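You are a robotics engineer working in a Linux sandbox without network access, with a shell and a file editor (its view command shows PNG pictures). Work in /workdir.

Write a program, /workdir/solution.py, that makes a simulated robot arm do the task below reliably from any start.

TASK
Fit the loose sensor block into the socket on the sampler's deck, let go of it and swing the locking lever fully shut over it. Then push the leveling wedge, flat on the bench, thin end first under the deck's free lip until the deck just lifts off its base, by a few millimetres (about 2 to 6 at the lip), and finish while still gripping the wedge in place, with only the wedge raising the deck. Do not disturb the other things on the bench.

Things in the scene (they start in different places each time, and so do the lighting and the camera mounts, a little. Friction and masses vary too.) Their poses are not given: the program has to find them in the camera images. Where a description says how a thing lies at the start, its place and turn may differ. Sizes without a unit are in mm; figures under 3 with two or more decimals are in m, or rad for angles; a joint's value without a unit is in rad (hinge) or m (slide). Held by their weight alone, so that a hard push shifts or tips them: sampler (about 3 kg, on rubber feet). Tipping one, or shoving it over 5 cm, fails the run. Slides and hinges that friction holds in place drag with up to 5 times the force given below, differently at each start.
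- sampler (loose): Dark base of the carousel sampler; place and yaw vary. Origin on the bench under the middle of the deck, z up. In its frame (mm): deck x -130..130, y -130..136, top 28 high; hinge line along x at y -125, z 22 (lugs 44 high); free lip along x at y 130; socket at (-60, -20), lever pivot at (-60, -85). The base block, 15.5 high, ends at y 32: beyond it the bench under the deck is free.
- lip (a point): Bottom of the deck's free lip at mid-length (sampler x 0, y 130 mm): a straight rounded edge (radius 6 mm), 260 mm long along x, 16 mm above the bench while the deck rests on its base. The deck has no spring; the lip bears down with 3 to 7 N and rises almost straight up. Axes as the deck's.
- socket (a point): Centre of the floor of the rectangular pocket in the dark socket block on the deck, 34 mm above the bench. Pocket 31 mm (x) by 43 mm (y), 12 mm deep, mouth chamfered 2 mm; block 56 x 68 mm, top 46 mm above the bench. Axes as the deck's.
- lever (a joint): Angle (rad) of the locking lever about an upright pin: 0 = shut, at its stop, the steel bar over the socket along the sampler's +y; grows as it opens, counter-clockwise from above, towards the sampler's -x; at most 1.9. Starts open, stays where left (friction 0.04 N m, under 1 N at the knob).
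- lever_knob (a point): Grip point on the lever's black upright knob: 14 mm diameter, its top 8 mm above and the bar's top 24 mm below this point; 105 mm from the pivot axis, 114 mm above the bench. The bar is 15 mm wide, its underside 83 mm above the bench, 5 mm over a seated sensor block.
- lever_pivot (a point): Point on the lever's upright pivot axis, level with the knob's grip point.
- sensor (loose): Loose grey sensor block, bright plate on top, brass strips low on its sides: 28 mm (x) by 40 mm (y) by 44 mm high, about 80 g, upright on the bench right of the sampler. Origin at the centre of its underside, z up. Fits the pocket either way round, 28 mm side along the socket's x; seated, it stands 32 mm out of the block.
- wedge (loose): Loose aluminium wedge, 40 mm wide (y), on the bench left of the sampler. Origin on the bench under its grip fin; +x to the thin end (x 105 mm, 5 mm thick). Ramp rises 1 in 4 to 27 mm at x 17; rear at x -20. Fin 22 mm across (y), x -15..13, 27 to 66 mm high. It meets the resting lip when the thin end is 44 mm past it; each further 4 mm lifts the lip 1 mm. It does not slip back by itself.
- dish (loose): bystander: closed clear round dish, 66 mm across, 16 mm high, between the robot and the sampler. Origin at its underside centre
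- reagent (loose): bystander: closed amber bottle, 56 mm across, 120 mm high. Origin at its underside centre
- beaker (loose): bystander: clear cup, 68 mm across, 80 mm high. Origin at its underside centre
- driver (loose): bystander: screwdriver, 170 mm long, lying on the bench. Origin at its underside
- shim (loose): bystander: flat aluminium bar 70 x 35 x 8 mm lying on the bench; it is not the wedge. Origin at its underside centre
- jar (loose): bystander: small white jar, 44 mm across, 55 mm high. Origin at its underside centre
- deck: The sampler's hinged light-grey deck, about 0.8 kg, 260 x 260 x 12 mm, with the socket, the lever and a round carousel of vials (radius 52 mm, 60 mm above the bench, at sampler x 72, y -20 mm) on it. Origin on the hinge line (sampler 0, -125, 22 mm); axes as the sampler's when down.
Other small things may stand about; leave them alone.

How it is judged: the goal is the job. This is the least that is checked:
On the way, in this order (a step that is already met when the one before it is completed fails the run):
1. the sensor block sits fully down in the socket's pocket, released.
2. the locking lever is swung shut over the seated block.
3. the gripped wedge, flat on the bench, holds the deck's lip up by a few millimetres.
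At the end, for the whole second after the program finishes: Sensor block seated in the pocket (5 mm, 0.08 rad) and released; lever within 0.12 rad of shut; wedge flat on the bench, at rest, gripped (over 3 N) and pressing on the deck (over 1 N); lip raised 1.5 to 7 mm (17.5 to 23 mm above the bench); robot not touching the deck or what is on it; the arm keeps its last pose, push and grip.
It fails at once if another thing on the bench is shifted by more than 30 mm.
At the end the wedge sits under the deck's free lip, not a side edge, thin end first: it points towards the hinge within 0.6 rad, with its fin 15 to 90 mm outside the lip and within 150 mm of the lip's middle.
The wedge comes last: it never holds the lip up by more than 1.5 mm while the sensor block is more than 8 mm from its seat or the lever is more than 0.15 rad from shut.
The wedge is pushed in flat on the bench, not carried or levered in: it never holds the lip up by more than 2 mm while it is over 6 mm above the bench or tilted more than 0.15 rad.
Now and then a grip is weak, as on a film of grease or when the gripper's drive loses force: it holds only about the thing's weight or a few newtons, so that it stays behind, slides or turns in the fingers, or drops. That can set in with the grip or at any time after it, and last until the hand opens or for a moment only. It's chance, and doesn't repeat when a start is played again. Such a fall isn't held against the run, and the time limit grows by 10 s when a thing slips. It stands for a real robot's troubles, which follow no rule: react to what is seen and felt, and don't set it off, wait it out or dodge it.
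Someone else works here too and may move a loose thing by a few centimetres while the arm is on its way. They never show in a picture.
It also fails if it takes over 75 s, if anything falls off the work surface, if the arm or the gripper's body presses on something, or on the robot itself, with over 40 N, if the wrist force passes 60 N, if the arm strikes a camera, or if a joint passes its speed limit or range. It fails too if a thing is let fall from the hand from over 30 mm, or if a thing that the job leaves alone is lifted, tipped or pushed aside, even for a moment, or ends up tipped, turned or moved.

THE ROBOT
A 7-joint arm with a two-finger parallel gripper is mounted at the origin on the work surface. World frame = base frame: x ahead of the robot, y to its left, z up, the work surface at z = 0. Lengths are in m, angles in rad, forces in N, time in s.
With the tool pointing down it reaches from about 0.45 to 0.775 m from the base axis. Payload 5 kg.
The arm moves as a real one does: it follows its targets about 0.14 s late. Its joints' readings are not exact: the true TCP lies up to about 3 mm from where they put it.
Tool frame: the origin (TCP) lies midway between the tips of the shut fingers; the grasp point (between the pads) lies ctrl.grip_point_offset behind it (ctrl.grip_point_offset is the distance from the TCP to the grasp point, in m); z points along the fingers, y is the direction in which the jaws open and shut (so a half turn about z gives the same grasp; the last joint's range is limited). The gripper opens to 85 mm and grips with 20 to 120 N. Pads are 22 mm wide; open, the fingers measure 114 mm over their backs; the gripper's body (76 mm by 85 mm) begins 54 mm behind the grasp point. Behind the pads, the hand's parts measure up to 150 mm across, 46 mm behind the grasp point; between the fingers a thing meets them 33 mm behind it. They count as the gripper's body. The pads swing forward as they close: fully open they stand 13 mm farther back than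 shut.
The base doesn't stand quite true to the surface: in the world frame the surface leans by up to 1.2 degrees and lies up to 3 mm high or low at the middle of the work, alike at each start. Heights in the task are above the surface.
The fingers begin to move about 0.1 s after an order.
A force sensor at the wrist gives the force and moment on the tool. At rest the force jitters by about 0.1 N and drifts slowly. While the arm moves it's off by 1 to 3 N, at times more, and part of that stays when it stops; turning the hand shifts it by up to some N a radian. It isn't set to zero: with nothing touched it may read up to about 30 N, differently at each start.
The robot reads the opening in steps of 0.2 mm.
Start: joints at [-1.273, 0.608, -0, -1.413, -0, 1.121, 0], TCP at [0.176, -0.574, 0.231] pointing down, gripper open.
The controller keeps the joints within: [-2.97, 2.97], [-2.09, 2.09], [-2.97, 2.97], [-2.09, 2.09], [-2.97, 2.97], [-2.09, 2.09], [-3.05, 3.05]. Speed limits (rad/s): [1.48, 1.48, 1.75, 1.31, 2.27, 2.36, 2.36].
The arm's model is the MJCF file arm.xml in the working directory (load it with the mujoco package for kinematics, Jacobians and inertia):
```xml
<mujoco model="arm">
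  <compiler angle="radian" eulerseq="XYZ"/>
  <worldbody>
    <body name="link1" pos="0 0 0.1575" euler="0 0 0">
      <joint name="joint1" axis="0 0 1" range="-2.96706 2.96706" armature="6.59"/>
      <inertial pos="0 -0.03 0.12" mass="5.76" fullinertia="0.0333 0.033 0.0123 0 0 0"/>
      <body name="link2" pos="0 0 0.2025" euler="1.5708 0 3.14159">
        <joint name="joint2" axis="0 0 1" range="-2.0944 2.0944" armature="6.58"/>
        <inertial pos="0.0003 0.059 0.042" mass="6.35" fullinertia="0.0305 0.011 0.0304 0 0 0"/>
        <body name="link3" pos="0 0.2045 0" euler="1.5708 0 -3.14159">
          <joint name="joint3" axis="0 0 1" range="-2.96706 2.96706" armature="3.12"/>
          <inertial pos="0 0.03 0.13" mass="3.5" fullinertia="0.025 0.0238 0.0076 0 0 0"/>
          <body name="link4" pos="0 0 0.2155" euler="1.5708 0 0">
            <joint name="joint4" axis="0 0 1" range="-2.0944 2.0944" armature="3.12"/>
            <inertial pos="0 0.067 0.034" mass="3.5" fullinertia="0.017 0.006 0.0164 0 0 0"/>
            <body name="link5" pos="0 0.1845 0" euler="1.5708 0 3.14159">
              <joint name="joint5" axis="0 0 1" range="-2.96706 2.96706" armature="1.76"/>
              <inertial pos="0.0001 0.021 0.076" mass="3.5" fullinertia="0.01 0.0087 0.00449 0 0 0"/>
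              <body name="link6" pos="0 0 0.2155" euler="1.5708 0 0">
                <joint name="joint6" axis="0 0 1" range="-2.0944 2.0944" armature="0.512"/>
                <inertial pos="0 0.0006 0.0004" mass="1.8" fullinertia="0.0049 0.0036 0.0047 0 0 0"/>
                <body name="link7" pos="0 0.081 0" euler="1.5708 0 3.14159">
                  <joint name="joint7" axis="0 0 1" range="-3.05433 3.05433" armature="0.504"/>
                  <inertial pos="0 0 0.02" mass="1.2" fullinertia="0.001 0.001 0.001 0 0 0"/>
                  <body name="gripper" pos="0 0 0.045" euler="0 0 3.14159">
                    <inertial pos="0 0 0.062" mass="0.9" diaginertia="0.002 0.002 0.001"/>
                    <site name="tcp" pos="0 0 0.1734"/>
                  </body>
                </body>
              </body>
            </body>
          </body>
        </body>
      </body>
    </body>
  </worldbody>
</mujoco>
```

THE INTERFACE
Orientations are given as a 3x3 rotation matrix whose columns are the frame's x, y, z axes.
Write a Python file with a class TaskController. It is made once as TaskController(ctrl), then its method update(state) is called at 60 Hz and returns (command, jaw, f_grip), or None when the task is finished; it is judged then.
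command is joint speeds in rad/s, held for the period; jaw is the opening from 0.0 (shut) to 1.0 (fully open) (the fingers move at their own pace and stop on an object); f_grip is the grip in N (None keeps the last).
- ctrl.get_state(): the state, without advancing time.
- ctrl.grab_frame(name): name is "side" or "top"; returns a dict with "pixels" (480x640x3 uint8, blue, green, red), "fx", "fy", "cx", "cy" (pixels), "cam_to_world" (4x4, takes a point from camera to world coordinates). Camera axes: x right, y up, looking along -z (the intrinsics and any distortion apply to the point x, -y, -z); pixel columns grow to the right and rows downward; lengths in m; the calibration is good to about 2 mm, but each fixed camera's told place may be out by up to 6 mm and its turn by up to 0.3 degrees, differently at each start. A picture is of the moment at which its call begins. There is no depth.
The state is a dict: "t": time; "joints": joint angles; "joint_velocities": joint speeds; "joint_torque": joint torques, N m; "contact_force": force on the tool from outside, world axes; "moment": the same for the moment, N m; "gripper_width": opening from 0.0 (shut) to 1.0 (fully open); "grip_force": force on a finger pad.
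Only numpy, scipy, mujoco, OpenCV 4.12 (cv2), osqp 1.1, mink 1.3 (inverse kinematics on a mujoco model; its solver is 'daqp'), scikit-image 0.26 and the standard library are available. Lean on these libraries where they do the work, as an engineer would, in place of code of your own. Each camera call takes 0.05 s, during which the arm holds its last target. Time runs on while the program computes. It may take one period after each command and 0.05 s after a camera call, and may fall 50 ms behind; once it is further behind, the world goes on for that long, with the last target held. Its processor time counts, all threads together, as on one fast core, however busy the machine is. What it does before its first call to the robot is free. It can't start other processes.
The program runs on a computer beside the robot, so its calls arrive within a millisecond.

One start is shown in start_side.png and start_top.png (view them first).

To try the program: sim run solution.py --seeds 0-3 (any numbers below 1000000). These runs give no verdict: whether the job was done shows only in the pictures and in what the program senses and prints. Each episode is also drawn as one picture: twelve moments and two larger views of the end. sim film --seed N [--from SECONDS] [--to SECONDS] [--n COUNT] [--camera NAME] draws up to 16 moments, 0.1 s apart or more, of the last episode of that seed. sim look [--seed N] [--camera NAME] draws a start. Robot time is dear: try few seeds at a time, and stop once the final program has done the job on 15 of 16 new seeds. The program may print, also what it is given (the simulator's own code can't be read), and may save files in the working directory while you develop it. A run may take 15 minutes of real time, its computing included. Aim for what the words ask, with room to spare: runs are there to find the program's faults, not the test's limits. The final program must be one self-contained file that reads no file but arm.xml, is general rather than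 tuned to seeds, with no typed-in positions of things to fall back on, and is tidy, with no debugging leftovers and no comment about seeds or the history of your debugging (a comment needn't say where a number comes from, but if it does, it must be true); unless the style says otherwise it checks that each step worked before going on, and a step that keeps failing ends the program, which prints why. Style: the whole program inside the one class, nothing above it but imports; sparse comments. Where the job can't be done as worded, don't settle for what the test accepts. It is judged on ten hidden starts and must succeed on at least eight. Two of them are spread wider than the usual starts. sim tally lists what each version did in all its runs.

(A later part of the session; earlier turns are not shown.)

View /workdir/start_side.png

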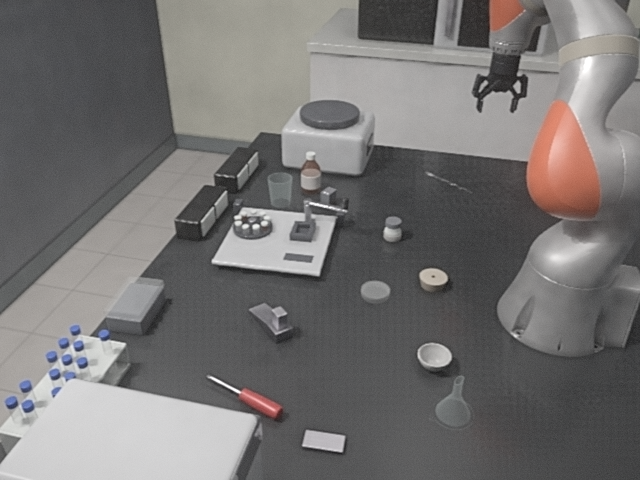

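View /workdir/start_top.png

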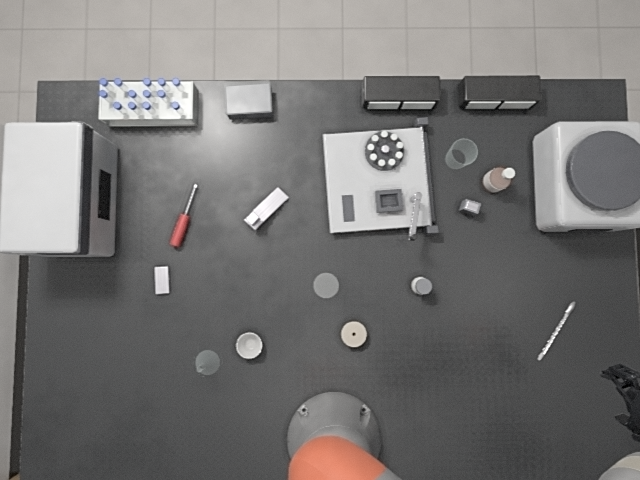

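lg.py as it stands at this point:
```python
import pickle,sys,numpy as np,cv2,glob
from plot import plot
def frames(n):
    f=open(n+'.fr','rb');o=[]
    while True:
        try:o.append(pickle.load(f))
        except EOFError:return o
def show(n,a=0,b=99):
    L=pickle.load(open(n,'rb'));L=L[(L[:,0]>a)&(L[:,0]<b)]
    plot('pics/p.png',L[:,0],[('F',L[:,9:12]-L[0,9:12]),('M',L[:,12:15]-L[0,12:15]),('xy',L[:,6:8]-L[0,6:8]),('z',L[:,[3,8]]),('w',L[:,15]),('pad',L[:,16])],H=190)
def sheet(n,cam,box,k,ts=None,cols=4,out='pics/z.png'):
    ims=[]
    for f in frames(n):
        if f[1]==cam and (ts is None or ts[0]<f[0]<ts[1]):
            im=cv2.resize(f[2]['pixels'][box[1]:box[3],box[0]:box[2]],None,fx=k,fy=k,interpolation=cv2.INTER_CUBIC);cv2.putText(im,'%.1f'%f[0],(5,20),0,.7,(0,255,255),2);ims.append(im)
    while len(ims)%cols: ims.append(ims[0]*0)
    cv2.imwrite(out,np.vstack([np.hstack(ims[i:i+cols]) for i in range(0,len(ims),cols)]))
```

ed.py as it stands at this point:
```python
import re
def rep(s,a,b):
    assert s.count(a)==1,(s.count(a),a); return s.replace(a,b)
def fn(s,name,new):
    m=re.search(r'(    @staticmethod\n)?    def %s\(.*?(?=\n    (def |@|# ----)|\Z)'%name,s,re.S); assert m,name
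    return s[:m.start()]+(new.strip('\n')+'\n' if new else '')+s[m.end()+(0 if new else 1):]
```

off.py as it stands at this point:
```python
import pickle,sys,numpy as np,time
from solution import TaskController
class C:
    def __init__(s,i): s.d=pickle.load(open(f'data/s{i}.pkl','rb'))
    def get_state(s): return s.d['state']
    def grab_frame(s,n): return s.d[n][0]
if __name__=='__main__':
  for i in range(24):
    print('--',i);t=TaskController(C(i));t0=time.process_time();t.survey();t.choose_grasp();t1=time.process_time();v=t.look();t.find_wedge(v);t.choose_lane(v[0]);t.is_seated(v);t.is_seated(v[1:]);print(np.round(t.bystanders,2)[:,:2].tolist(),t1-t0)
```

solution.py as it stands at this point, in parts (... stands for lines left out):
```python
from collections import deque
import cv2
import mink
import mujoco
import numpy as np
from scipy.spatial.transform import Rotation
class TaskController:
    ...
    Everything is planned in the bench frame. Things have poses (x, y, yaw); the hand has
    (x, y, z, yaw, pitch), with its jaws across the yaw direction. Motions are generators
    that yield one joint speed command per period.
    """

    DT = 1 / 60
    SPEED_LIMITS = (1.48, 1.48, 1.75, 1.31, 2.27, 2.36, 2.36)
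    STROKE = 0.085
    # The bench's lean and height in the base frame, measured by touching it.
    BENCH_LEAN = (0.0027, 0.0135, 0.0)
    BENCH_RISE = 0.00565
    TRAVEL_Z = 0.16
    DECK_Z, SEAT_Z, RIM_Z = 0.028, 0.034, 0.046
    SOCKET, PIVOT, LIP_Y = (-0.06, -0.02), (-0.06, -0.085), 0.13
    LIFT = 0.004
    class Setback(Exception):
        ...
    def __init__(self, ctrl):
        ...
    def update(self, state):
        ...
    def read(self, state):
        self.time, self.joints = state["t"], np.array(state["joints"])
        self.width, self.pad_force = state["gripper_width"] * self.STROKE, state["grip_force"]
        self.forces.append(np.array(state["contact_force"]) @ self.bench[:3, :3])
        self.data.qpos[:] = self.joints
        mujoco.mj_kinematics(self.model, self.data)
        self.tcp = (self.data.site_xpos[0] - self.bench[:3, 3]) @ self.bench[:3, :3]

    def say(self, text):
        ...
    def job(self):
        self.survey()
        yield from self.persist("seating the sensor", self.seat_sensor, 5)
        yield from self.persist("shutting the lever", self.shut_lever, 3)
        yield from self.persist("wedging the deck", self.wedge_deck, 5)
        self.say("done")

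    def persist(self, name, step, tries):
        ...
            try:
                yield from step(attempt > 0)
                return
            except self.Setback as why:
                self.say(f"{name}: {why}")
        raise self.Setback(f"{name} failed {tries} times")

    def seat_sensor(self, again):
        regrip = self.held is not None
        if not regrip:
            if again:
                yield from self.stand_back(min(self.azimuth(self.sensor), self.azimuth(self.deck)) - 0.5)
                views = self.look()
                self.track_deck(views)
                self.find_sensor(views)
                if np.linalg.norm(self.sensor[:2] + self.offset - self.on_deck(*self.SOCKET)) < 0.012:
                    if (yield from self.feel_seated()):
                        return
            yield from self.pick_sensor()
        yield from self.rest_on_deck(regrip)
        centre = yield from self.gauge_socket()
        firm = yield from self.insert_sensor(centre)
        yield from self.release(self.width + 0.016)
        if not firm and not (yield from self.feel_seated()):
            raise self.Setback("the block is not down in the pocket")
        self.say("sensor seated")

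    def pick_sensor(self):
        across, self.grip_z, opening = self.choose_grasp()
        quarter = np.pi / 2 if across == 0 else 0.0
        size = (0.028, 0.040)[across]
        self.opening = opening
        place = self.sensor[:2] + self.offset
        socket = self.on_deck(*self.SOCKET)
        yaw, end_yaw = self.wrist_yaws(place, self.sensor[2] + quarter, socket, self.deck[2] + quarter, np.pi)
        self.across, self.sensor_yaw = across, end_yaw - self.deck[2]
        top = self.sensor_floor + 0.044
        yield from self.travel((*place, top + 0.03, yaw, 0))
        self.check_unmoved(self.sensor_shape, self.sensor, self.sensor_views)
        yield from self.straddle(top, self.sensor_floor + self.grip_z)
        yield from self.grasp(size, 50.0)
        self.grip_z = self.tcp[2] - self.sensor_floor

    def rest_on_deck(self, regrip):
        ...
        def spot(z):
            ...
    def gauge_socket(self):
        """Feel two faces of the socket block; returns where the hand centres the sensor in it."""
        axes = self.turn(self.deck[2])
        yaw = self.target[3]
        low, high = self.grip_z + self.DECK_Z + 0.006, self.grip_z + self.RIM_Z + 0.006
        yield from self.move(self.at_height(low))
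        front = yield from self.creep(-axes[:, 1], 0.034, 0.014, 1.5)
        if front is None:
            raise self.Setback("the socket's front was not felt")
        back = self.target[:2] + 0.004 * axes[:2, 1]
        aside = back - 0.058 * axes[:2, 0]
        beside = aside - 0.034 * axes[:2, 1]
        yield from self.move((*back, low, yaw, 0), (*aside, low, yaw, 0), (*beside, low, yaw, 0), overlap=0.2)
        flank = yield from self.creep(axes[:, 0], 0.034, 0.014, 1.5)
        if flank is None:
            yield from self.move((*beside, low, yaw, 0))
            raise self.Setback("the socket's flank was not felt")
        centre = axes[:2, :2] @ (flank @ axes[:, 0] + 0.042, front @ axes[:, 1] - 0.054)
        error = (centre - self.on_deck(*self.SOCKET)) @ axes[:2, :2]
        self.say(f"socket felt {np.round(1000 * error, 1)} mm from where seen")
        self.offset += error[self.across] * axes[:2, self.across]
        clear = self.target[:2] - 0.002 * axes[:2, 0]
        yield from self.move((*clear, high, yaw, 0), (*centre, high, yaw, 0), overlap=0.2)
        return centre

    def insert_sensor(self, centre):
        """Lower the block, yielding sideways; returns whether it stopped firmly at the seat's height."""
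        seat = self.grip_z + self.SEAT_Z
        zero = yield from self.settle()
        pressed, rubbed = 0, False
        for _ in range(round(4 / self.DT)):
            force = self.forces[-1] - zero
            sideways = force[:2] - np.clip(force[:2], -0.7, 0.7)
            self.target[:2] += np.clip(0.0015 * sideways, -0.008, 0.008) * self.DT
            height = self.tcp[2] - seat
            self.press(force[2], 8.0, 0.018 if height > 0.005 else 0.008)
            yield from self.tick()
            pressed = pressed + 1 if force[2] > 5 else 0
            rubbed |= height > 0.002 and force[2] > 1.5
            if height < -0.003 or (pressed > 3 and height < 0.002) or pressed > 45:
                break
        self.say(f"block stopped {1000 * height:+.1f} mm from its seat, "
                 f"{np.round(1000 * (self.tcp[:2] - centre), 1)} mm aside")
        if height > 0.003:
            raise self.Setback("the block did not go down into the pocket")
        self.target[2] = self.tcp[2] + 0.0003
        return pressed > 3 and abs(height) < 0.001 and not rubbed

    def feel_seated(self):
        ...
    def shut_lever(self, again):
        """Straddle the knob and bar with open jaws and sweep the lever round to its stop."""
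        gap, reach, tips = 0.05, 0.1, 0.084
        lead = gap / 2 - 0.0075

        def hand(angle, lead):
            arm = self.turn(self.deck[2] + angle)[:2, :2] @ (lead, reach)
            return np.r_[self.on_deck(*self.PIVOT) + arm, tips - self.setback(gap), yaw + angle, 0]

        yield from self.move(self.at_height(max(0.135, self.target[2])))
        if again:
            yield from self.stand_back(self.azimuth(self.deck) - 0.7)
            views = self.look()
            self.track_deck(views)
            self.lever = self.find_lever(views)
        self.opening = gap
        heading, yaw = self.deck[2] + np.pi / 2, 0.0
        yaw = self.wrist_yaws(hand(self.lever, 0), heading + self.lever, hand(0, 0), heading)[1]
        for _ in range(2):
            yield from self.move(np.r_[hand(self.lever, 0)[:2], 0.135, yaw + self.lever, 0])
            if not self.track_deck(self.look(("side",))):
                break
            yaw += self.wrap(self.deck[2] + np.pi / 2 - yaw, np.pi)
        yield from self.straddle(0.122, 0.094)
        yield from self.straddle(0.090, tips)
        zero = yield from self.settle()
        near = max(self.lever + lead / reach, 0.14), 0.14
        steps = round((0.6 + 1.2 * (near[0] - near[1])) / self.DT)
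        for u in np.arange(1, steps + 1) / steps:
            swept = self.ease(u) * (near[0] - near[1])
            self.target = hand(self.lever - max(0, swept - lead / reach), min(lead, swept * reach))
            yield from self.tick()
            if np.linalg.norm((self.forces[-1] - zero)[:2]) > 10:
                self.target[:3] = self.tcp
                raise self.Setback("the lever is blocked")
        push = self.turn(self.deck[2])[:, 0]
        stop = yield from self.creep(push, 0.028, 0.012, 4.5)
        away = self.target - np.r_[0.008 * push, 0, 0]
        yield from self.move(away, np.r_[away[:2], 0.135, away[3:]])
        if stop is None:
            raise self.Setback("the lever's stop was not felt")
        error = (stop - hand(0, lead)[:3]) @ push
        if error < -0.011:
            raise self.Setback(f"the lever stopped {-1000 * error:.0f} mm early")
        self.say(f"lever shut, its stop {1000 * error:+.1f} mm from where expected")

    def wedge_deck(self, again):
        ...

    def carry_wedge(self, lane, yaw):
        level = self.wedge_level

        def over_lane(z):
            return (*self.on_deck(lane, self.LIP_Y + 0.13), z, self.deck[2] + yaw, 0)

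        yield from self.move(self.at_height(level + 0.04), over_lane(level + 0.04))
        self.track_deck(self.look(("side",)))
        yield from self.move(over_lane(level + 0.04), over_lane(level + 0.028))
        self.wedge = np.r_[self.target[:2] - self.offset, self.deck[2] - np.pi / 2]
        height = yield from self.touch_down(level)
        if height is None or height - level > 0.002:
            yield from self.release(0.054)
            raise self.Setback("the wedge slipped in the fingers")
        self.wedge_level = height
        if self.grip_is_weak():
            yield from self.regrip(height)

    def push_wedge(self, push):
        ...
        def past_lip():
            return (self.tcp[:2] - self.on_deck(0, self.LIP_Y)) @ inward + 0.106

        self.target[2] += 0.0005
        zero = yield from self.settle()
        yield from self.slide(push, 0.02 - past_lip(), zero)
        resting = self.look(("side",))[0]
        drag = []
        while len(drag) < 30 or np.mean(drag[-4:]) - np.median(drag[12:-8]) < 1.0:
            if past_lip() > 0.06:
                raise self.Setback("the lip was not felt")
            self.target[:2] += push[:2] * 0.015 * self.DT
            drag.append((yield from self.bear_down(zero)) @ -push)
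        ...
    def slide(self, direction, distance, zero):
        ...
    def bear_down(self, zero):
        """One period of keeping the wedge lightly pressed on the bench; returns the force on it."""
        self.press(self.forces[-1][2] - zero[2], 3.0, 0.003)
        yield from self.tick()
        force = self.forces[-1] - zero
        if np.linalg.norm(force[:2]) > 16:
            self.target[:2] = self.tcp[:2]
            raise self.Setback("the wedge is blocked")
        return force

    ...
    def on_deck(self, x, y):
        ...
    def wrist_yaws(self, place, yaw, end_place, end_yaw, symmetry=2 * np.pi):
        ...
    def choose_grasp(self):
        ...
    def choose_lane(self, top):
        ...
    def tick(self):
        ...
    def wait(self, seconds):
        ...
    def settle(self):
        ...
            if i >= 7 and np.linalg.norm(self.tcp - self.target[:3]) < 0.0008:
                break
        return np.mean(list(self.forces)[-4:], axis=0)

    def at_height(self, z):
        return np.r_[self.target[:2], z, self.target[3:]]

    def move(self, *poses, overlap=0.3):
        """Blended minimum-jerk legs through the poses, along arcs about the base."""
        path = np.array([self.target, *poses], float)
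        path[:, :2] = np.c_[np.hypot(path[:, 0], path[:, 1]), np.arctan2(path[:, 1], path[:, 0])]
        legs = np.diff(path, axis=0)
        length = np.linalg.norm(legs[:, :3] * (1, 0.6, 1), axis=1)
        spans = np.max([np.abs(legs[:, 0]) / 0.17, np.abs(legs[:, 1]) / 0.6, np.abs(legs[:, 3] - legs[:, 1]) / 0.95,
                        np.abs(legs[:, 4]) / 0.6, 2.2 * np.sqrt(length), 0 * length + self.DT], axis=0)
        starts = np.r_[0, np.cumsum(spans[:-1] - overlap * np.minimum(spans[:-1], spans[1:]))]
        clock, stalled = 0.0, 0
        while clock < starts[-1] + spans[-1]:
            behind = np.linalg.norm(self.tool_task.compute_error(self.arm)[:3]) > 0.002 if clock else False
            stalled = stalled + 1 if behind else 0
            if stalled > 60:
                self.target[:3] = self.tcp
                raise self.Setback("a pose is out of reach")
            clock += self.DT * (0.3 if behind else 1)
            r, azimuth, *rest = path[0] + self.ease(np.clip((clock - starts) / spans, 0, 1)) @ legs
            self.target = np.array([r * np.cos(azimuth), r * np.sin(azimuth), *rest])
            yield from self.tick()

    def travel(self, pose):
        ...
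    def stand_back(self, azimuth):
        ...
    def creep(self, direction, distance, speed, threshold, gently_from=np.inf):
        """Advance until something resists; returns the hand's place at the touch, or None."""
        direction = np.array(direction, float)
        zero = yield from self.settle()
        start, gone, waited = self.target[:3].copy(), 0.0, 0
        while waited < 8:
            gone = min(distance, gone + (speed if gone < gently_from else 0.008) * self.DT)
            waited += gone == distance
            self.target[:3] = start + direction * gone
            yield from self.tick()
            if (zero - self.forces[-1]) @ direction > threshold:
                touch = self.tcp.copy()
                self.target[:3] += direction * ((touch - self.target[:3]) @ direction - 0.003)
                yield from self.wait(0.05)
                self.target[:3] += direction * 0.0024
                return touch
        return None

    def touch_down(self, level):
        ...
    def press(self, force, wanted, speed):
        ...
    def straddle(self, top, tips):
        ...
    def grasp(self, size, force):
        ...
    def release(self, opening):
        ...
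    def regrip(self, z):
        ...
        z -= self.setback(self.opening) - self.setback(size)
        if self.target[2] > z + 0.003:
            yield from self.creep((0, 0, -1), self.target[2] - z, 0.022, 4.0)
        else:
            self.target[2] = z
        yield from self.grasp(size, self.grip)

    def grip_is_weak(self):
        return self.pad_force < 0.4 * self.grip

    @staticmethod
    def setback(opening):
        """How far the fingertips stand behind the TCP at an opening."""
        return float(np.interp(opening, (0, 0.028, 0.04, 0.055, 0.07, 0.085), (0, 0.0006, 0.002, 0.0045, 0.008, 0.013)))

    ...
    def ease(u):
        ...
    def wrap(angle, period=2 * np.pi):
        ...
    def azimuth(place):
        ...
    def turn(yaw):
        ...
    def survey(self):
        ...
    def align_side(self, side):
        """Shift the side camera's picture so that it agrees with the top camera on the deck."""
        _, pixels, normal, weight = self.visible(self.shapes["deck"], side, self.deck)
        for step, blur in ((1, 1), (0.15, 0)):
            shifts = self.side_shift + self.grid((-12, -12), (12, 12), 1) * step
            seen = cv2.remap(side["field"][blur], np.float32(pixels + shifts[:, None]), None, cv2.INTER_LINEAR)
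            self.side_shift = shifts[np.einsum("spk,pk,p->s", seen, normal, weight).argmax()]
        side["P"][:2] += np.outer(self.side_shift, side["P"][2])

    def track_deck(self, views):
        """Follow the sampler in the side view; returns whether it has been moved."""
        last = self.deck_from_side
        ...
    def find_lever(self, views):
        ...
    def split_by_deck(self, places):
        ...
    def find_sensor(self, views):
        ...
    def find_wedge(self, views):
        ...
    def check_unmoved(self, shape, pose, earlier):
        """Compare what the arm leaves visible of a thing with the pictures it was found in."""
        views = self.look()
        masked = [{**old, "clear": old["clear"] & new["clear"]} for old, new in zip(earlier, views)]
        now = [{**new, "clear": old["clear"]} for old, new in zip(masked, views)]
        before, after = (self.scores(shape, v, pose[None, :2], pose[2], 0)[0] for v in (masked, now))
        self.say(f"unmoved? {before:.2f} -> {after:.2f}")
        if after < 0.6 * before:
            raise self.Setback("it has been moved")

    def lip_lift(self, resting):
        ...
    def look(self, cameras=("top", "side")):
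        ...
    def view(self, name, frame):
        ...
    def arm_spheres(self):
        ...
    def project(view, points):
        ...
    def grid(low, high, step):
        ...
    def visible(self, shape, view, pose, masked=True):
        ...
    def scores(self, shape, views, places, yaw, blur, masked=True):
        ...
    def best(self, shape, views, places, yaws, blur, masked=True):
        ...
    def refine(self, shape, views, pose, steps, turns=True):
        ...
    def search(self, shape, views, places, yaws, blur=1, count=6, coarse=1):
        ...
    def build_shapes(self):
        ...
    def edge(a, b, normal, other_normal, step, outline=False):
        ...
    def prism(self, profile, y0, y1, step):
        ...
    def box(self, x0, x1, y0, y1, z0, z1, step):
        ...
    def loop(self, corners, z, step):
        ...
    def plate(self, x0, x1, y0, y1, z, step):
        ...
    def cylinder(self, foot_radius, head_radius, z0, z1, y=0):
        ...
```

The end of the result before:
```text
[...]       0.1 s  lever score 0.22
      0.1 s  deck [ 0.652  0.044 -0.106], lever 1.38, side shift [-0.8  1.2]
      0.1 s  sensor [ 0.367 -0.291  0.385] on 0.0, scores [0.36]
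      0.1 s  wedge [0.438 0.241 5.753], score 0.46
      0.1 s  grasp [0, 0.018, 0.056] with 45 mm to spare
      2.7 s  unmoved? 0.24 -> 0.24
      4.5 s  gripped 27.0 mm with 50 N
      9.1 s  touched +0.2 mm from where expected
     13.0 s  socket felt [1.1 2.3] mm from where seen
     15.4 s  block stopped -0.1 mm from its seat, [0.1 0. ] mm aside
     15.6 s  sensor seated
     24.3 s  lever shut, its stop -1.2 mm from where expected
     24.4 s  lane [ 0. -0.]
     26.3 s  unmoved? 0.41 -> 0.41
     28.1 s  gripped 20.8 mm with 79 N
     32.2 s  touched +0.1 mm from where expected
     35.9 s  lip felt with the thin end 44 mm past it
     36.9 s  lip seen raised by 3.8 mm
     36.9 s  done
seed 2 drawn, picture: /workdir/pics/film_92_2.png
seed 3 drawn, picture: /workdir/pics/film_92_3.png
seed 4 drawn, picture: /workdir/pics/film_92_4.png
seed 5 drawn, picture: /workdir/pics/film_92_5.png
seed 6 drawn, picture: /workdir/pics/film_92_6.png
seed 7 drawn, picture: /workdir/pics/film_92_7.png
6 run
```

```bash
cd /workdir; python -c "
from lg import *
show('logs/1799221360666.pkl',8,39)
sheet('logs/1799221360666.pkl','side',(250,160,440,300),2.5,(8,50))"; sim film --seed 3 --from 12 --to 39 --n 16 --camera side
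```

View /workdir/pics/p.png

View /workdir/pics/z.png

```text
picture: /workdir/pics/part_0_3.png
```

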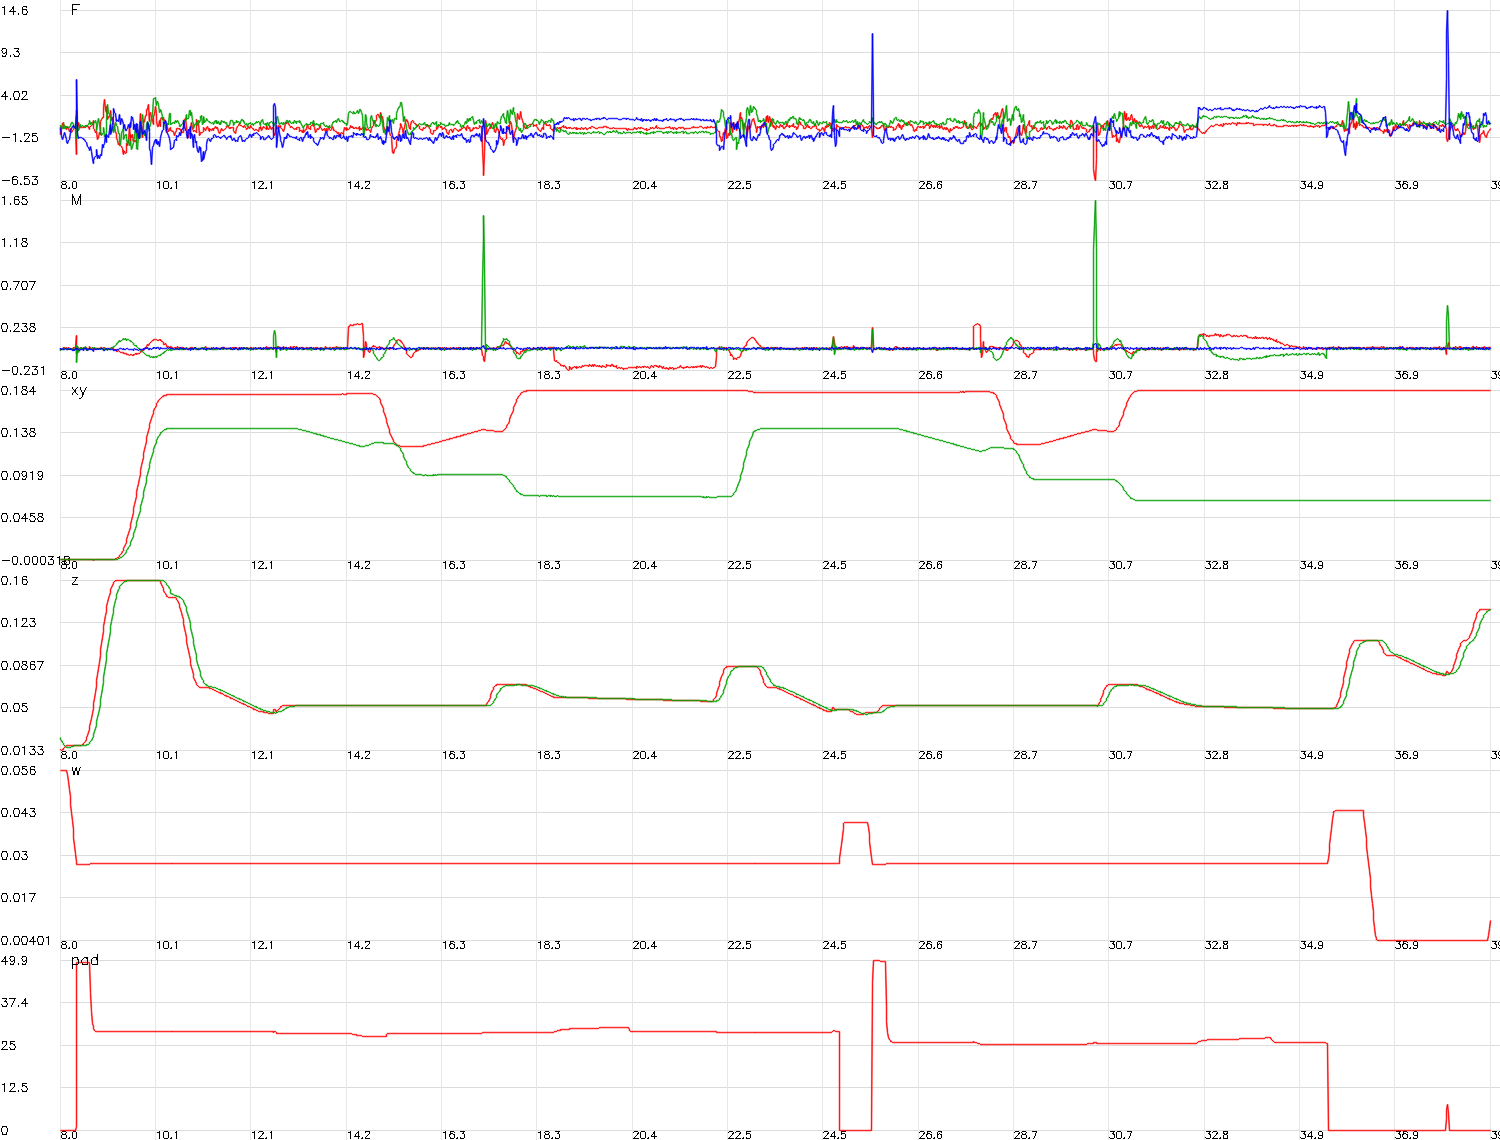

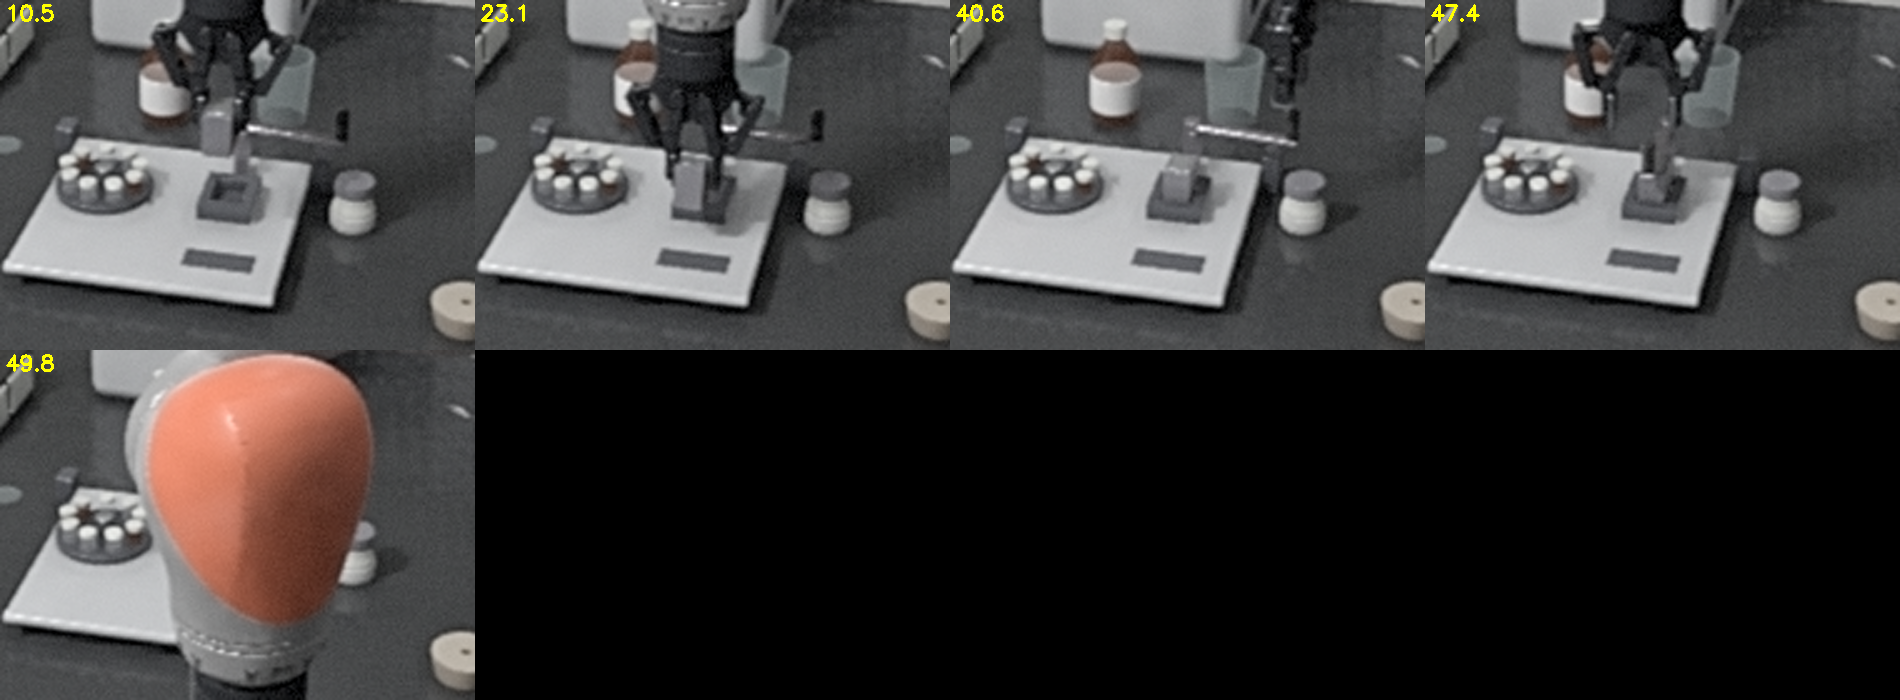

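```bash
cd /workdir; cat > e2.py <<'E'
from ed import *
s=open('solution.py').read()
s=rep(s,"""        self.forces.append(np.array(state["contact_force"]) @ self.bench[:3, :3])
""","""        force, moment = (np.array(state[key]) @ self.bench[:3, :3] for key in ("contact_force", "moment"))
        # The moment tells of sideways forces at the fingertips with less noise than the force does.
        self.forces.append(np.r_[force, np.cross((0, 0, 1), moment)[:2] / self.HAND_LENGTH])
""")
s=rep(s,"    STROKE = 0.085\n","    STROKE, HAND_LENGTH = 0.085, 0.2\n")
s=fn(s,'seat_sensor','''
    def seat_sensor(self, again):
        regrip = self.held is not None
        if not regrip:
            if again:
                yield from self.stand_back(min(self.azimuth(self.sensor), self.azimuth(self.deck)) - 0.5)
                views = self.look()
                self.track_deck(views)
                self.find_sensor(views)
            if np.linalg.norm(self.sensor[:2] + self.offset - self.on_deck(*self.SOCKET)) < 0.012:
                yaw = self.deck[2] + self.sensor_yaw
                yield from self.travel((*self.on_deck(*self.SOCKET), 0.11, yaw, 0))
                yield from self.confirm_seated()
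                return
            yield from self.pick_sensor()
        yield from self.rest_on_deck(regrip)
        centre = yield from self.gauge_socket()
        firm = yield from self.insert_sensor(centre)
        yield from self.release(self.width + 0.016)
        if not firm:
            yield from self.confirm_seated()
        self.say("sensor seated")
''')
s=rep(s,"""        self.grip_z = self.tcp[2] - self.sensor_floor
""","""        self.grip_z = self.target[2] - self.sensor_floor
        yield from self.lift(self.TRAVEL_Z)
""")
s=fn(s,'feel_seated','''
    def confirm_seated(self):
        """Feel the released block's top with shut jaws; take it again if it stands proud of its seat."""
        top, size = self.SEAT_Z + 0.044, (0.028, 0.040)[self.across]
        over = np.r_[self.on_deck(*self.SOCKET), top + 0.028, self.target[3:]]
        yield from self.move(self.at_height(over[2]), over)
        self.opening = 0.004
        yield from self.wait(0.3)
        yield from self.move(self.at_height(top + 0.019))
        height = yield from self.touch_down(top)
        if height is None:
            raise self.Setback("the block is not in the pocket")
        if height - top > 0.003:
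            yield from self.move(self.at_height(height + 0.008))
            yield from self.release(size + 0.02)
            yield from self.straddle(height, max(height - 0.024, self.RIM_Z + 0.008))
            yield from self.grasp(size, 50.0)
            self.grip_z = self.target[2] - height + 0.044
            raise self.Setback("the block stands proud of its seat")
''')
s=rep(s,"""            sideways = force[:2] - np.clip(force[:2], -0.7, 0.7)
""","""            sideways = force[3:] - np.clip(force[3:], -0.5, 0.5)
""")
s=rep(s,"""            self.press(force[2], 8.0, 0.018 if height > 0.005 else 0.008)
""","""            if force[2] < 5:
                self.target[2] -= (0.016 if height > 0.005 and not pressed else 0.008) * self.DT
            else:
                self.press(force[2], 8.0)
""")
s=rep(s,"pressed = pressed + 1 if force[2] > 5 else 0","pressed += force[2] > 5")
s=rep(s,"if height < -0.003 or (pressed > 3 and height < 0.002) or pressed > 45:","if height < -0.0015 or (pressed > 3 and force[2] > 5 and height < 0.002) or pressed > 45:")
s=fn(s,'press','''
    def press(self, force, wanted):
        """One period of regulating the downward force."""
        if force > wanted + 2:
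            self.target[2] = max(self.target[2], self.tcp[2] - 0.0002)
        self.target[2] -= np.clip((wanted - force) / wanted, -1, 1) * (0.003 if force < 1 else 0.0015) * self.DT
''')
s=rep(s,"zero[2], 3.0, 0.003)","zero[2], 3.0)")
s=rep(s,"0.034, 0.014, 1.5)\n        if front","0.034, 0.014, 0.5)\n        if front")
s=rep(s,"0.034, 0.014, 1.5)\n        if flank","0.034, 0.014, 0.8)\n        if flank")
s=rep(s,"""        yield from self.straddle(0.122, 0.094)
        yield from self.straddle(0.090, tips)
""","""        yield from self.straddle(0.122, tips)
""")
s=rep(s,"""        yield from self.move(self.at_height(level + 0.04), over_lane(level + 0.04))
        self.track_deck(self.look(("side",)))
        yield from self.move(over""","""        yield from self.lift(level + 0.04)
        yield from self.move(over_lane(level + 0.04))
        self.track_deck(self.look(("side",)))
        yield from self.move(over""")
s=rep(s,"drag.append((yield from self.bear_down(zero)) @ -push)","drag.append((yield from self.bear_down(zero))[:3] @ -push)")
s=rep(s,'''    def move(self, *poses, overlap=0.3):
        """Blended minimum-jerk legs through the poses, along arcs about the base."""''','''    def move(self, *poses, overlap=0.3, until=lambda: False):
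        """Blended minimum-jerk legs through the poses, along arcs about the base."""''')
s=rep(s,"""        clock, stalled = 0.0, 0
        while clock < starts[-1] + spans[-1]:
""","""        clock, stalled, zero = 0.0, 0, np.median(self.forces, axis=0)
        while clock < starts[-1] + spans[-1] and not until():
            if clock > 0.15 and np.linalg.norm((self.forces[-1] - zero)[:3]) > 25:
                self.target[:3] += 2 * (self.tcp - self.target[:3])
                yield from self.wait(0.2)
                raise self.Setback("the hand ran into something")
""")
s=rep(s,"""            if (zero - self.forces[-1]) @ direction > threshold:
""","""            if (zero - self.forces[-1])[[3, 4, 2]] @ direction > threshold:
""")
s=rep(s,"""    def grip_is_weak(self):
        return self.pad_force < 0.4 * self.grip
""",'''    def lift(self, z):
        """Raise the held thing; if the grip gives on the way, put it back and grip afresh."""
        level = self.target[2]
        for _ in range(2):
            yield from self.move(self.at_height(z), until=self.grip_is_weak)
            if not self.grip_is_weak():
                return
            self.say(f"the grip has weakened to {self.pad_force:.0f} N")
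            self.target[2] = (self.target[2] + self.tcp[2]) / 2
            yield from self.move(self.at_height(min(self.target[2], level + 0.024)))
            yield from self.touch_down(level)
            yield from self.regrip(level)
        yield from self.move(self.at_height(z))

    def grip_is_weak(self):
        return self.pad_force < 0.75 * self.grip
''')
s=rep(s,"""        side["P"][:2] += np.outer(self.side_shift, side["P"][2])
""","""        side["P"][:2] += np.outer(self.side_shift, side["P"][2])
        # Part of the disagreement is the top camera's own error.
        origin, *steps = self.project(side, np.r_[self.deck[:2], self.DECK_Z] + 0.01 * np.eye(3, k=-1))
        self.offset = 0.01 * np.linalg.solve((steps - origin).T, self.side_shift) * (0.4, 0.2)
""")
s=rep(s,"if after < 0.6 * before","if after < 0.78 * before")
open('solution.py','w').write(s)
E
python e2.py
cat > t2.py <<'E'
import glob,pickle,numpy as np
from lg import frames
from off import C
from solution import TaskController
import io,contextlib
for n in sorted(glob.glob('logs/*.pkl')):
    L=pickle.load(open(n,'rb'))
    # moment wander during the lateral creeps
    v=np.linalg.norm(np.diff(L[:,1:3],axis=0),axis=1)*60; on=np.abs(v-.014)<1e-5
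    idx=np.where(on[1:]&~on[:-1])[0]+1; o=[]
    for i in idx:
        j=i
        while on[j]:j+=1
        if j-i>20:
            d=np.r_[L[i+5,1:3]-L[i,1:3],0];d/=np.linalg.norm(d);m=(L[i:j-4,12:15]-L[i-3:i+1,12:15].mean(0))@np.cross([0,0,1],d)/.2;o.append((round(m.min(),2),round(m.max(),2)))
    print(np.array(o).tolist())
t=TaskController(C(0))
with contextlib.redirect_stdout(io.StringIO()): t.survey()
print(t.offset)
for n in sorted(glob.glob('logs/*.pkl'))[2:]:
    F=frames(n);t=TaskController(C(0))
    def V(k):
        o=[]
        for f in F[k:k+2]:
            t.read(dict(C(0).d['state'],joints=f[3],gripper_width=f[4]/.085));o.append(t.view(f[1],f[2]))
        return o
    t.look=lambda:V(0)
    with contextlib.redirect_stdout(io.StringIO()): t.survey()
    k=[i for i,f in enumerate(F) if f[1]=='top'][-1];v=V(k);w=t.wedge
    r=[t.scores(t.shapes['wedge'],v,(w[:2]+d*t.turn(w[2])[:2,0])[None],w[2],0)[0] for d in(0,.005,.01,.015,.02,.03,-.01,-.02,-.03)];print(np.round(np.array(r)/r[0],2))
E
python t2.py
```

```text
[[-0.07, 0.09], [-0.09, 0.09]]
[[-0.1, 0.09], [-0.07, 0.11]]
[[-0.09, 0.11], [-0.09, 0.1]]
[[-0.06, 1.32], [-0.1, 0.07], [-0.06, 1.28], [-0.12, 0.06]]
[[-0.03, 0.1], [-0.06, 0.11]]
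[[-0.09, 0.14], [-0.07, 0.14]]
[[-0.06, 0.09], [-0.09, 0.13]]
[[-0.09, 0.1], [-0.12, 0.04]]
[-0.00454415  0.00202873]
[1.   0.63 0.47 0.37 0.22 0.19 0.61 0.29 0.23]
[1.   0.7  0.6  0.48 0.41 0.29 0.66 0.48 0.37]
[1.   0.68 0.59 0.46 0.41 0.35 0.66 0.48 0.34]
[1.   0.69 0.47 0.37 0.27 0.18 0.49 0.36 0.34]
[1.   0.79 0.58 0.39 0.31 0.3  0.58 0.33 0.2 ]
[1.   0.62 0.46 0.56 0.5  0.44 0.47 0.36 0.35]
```

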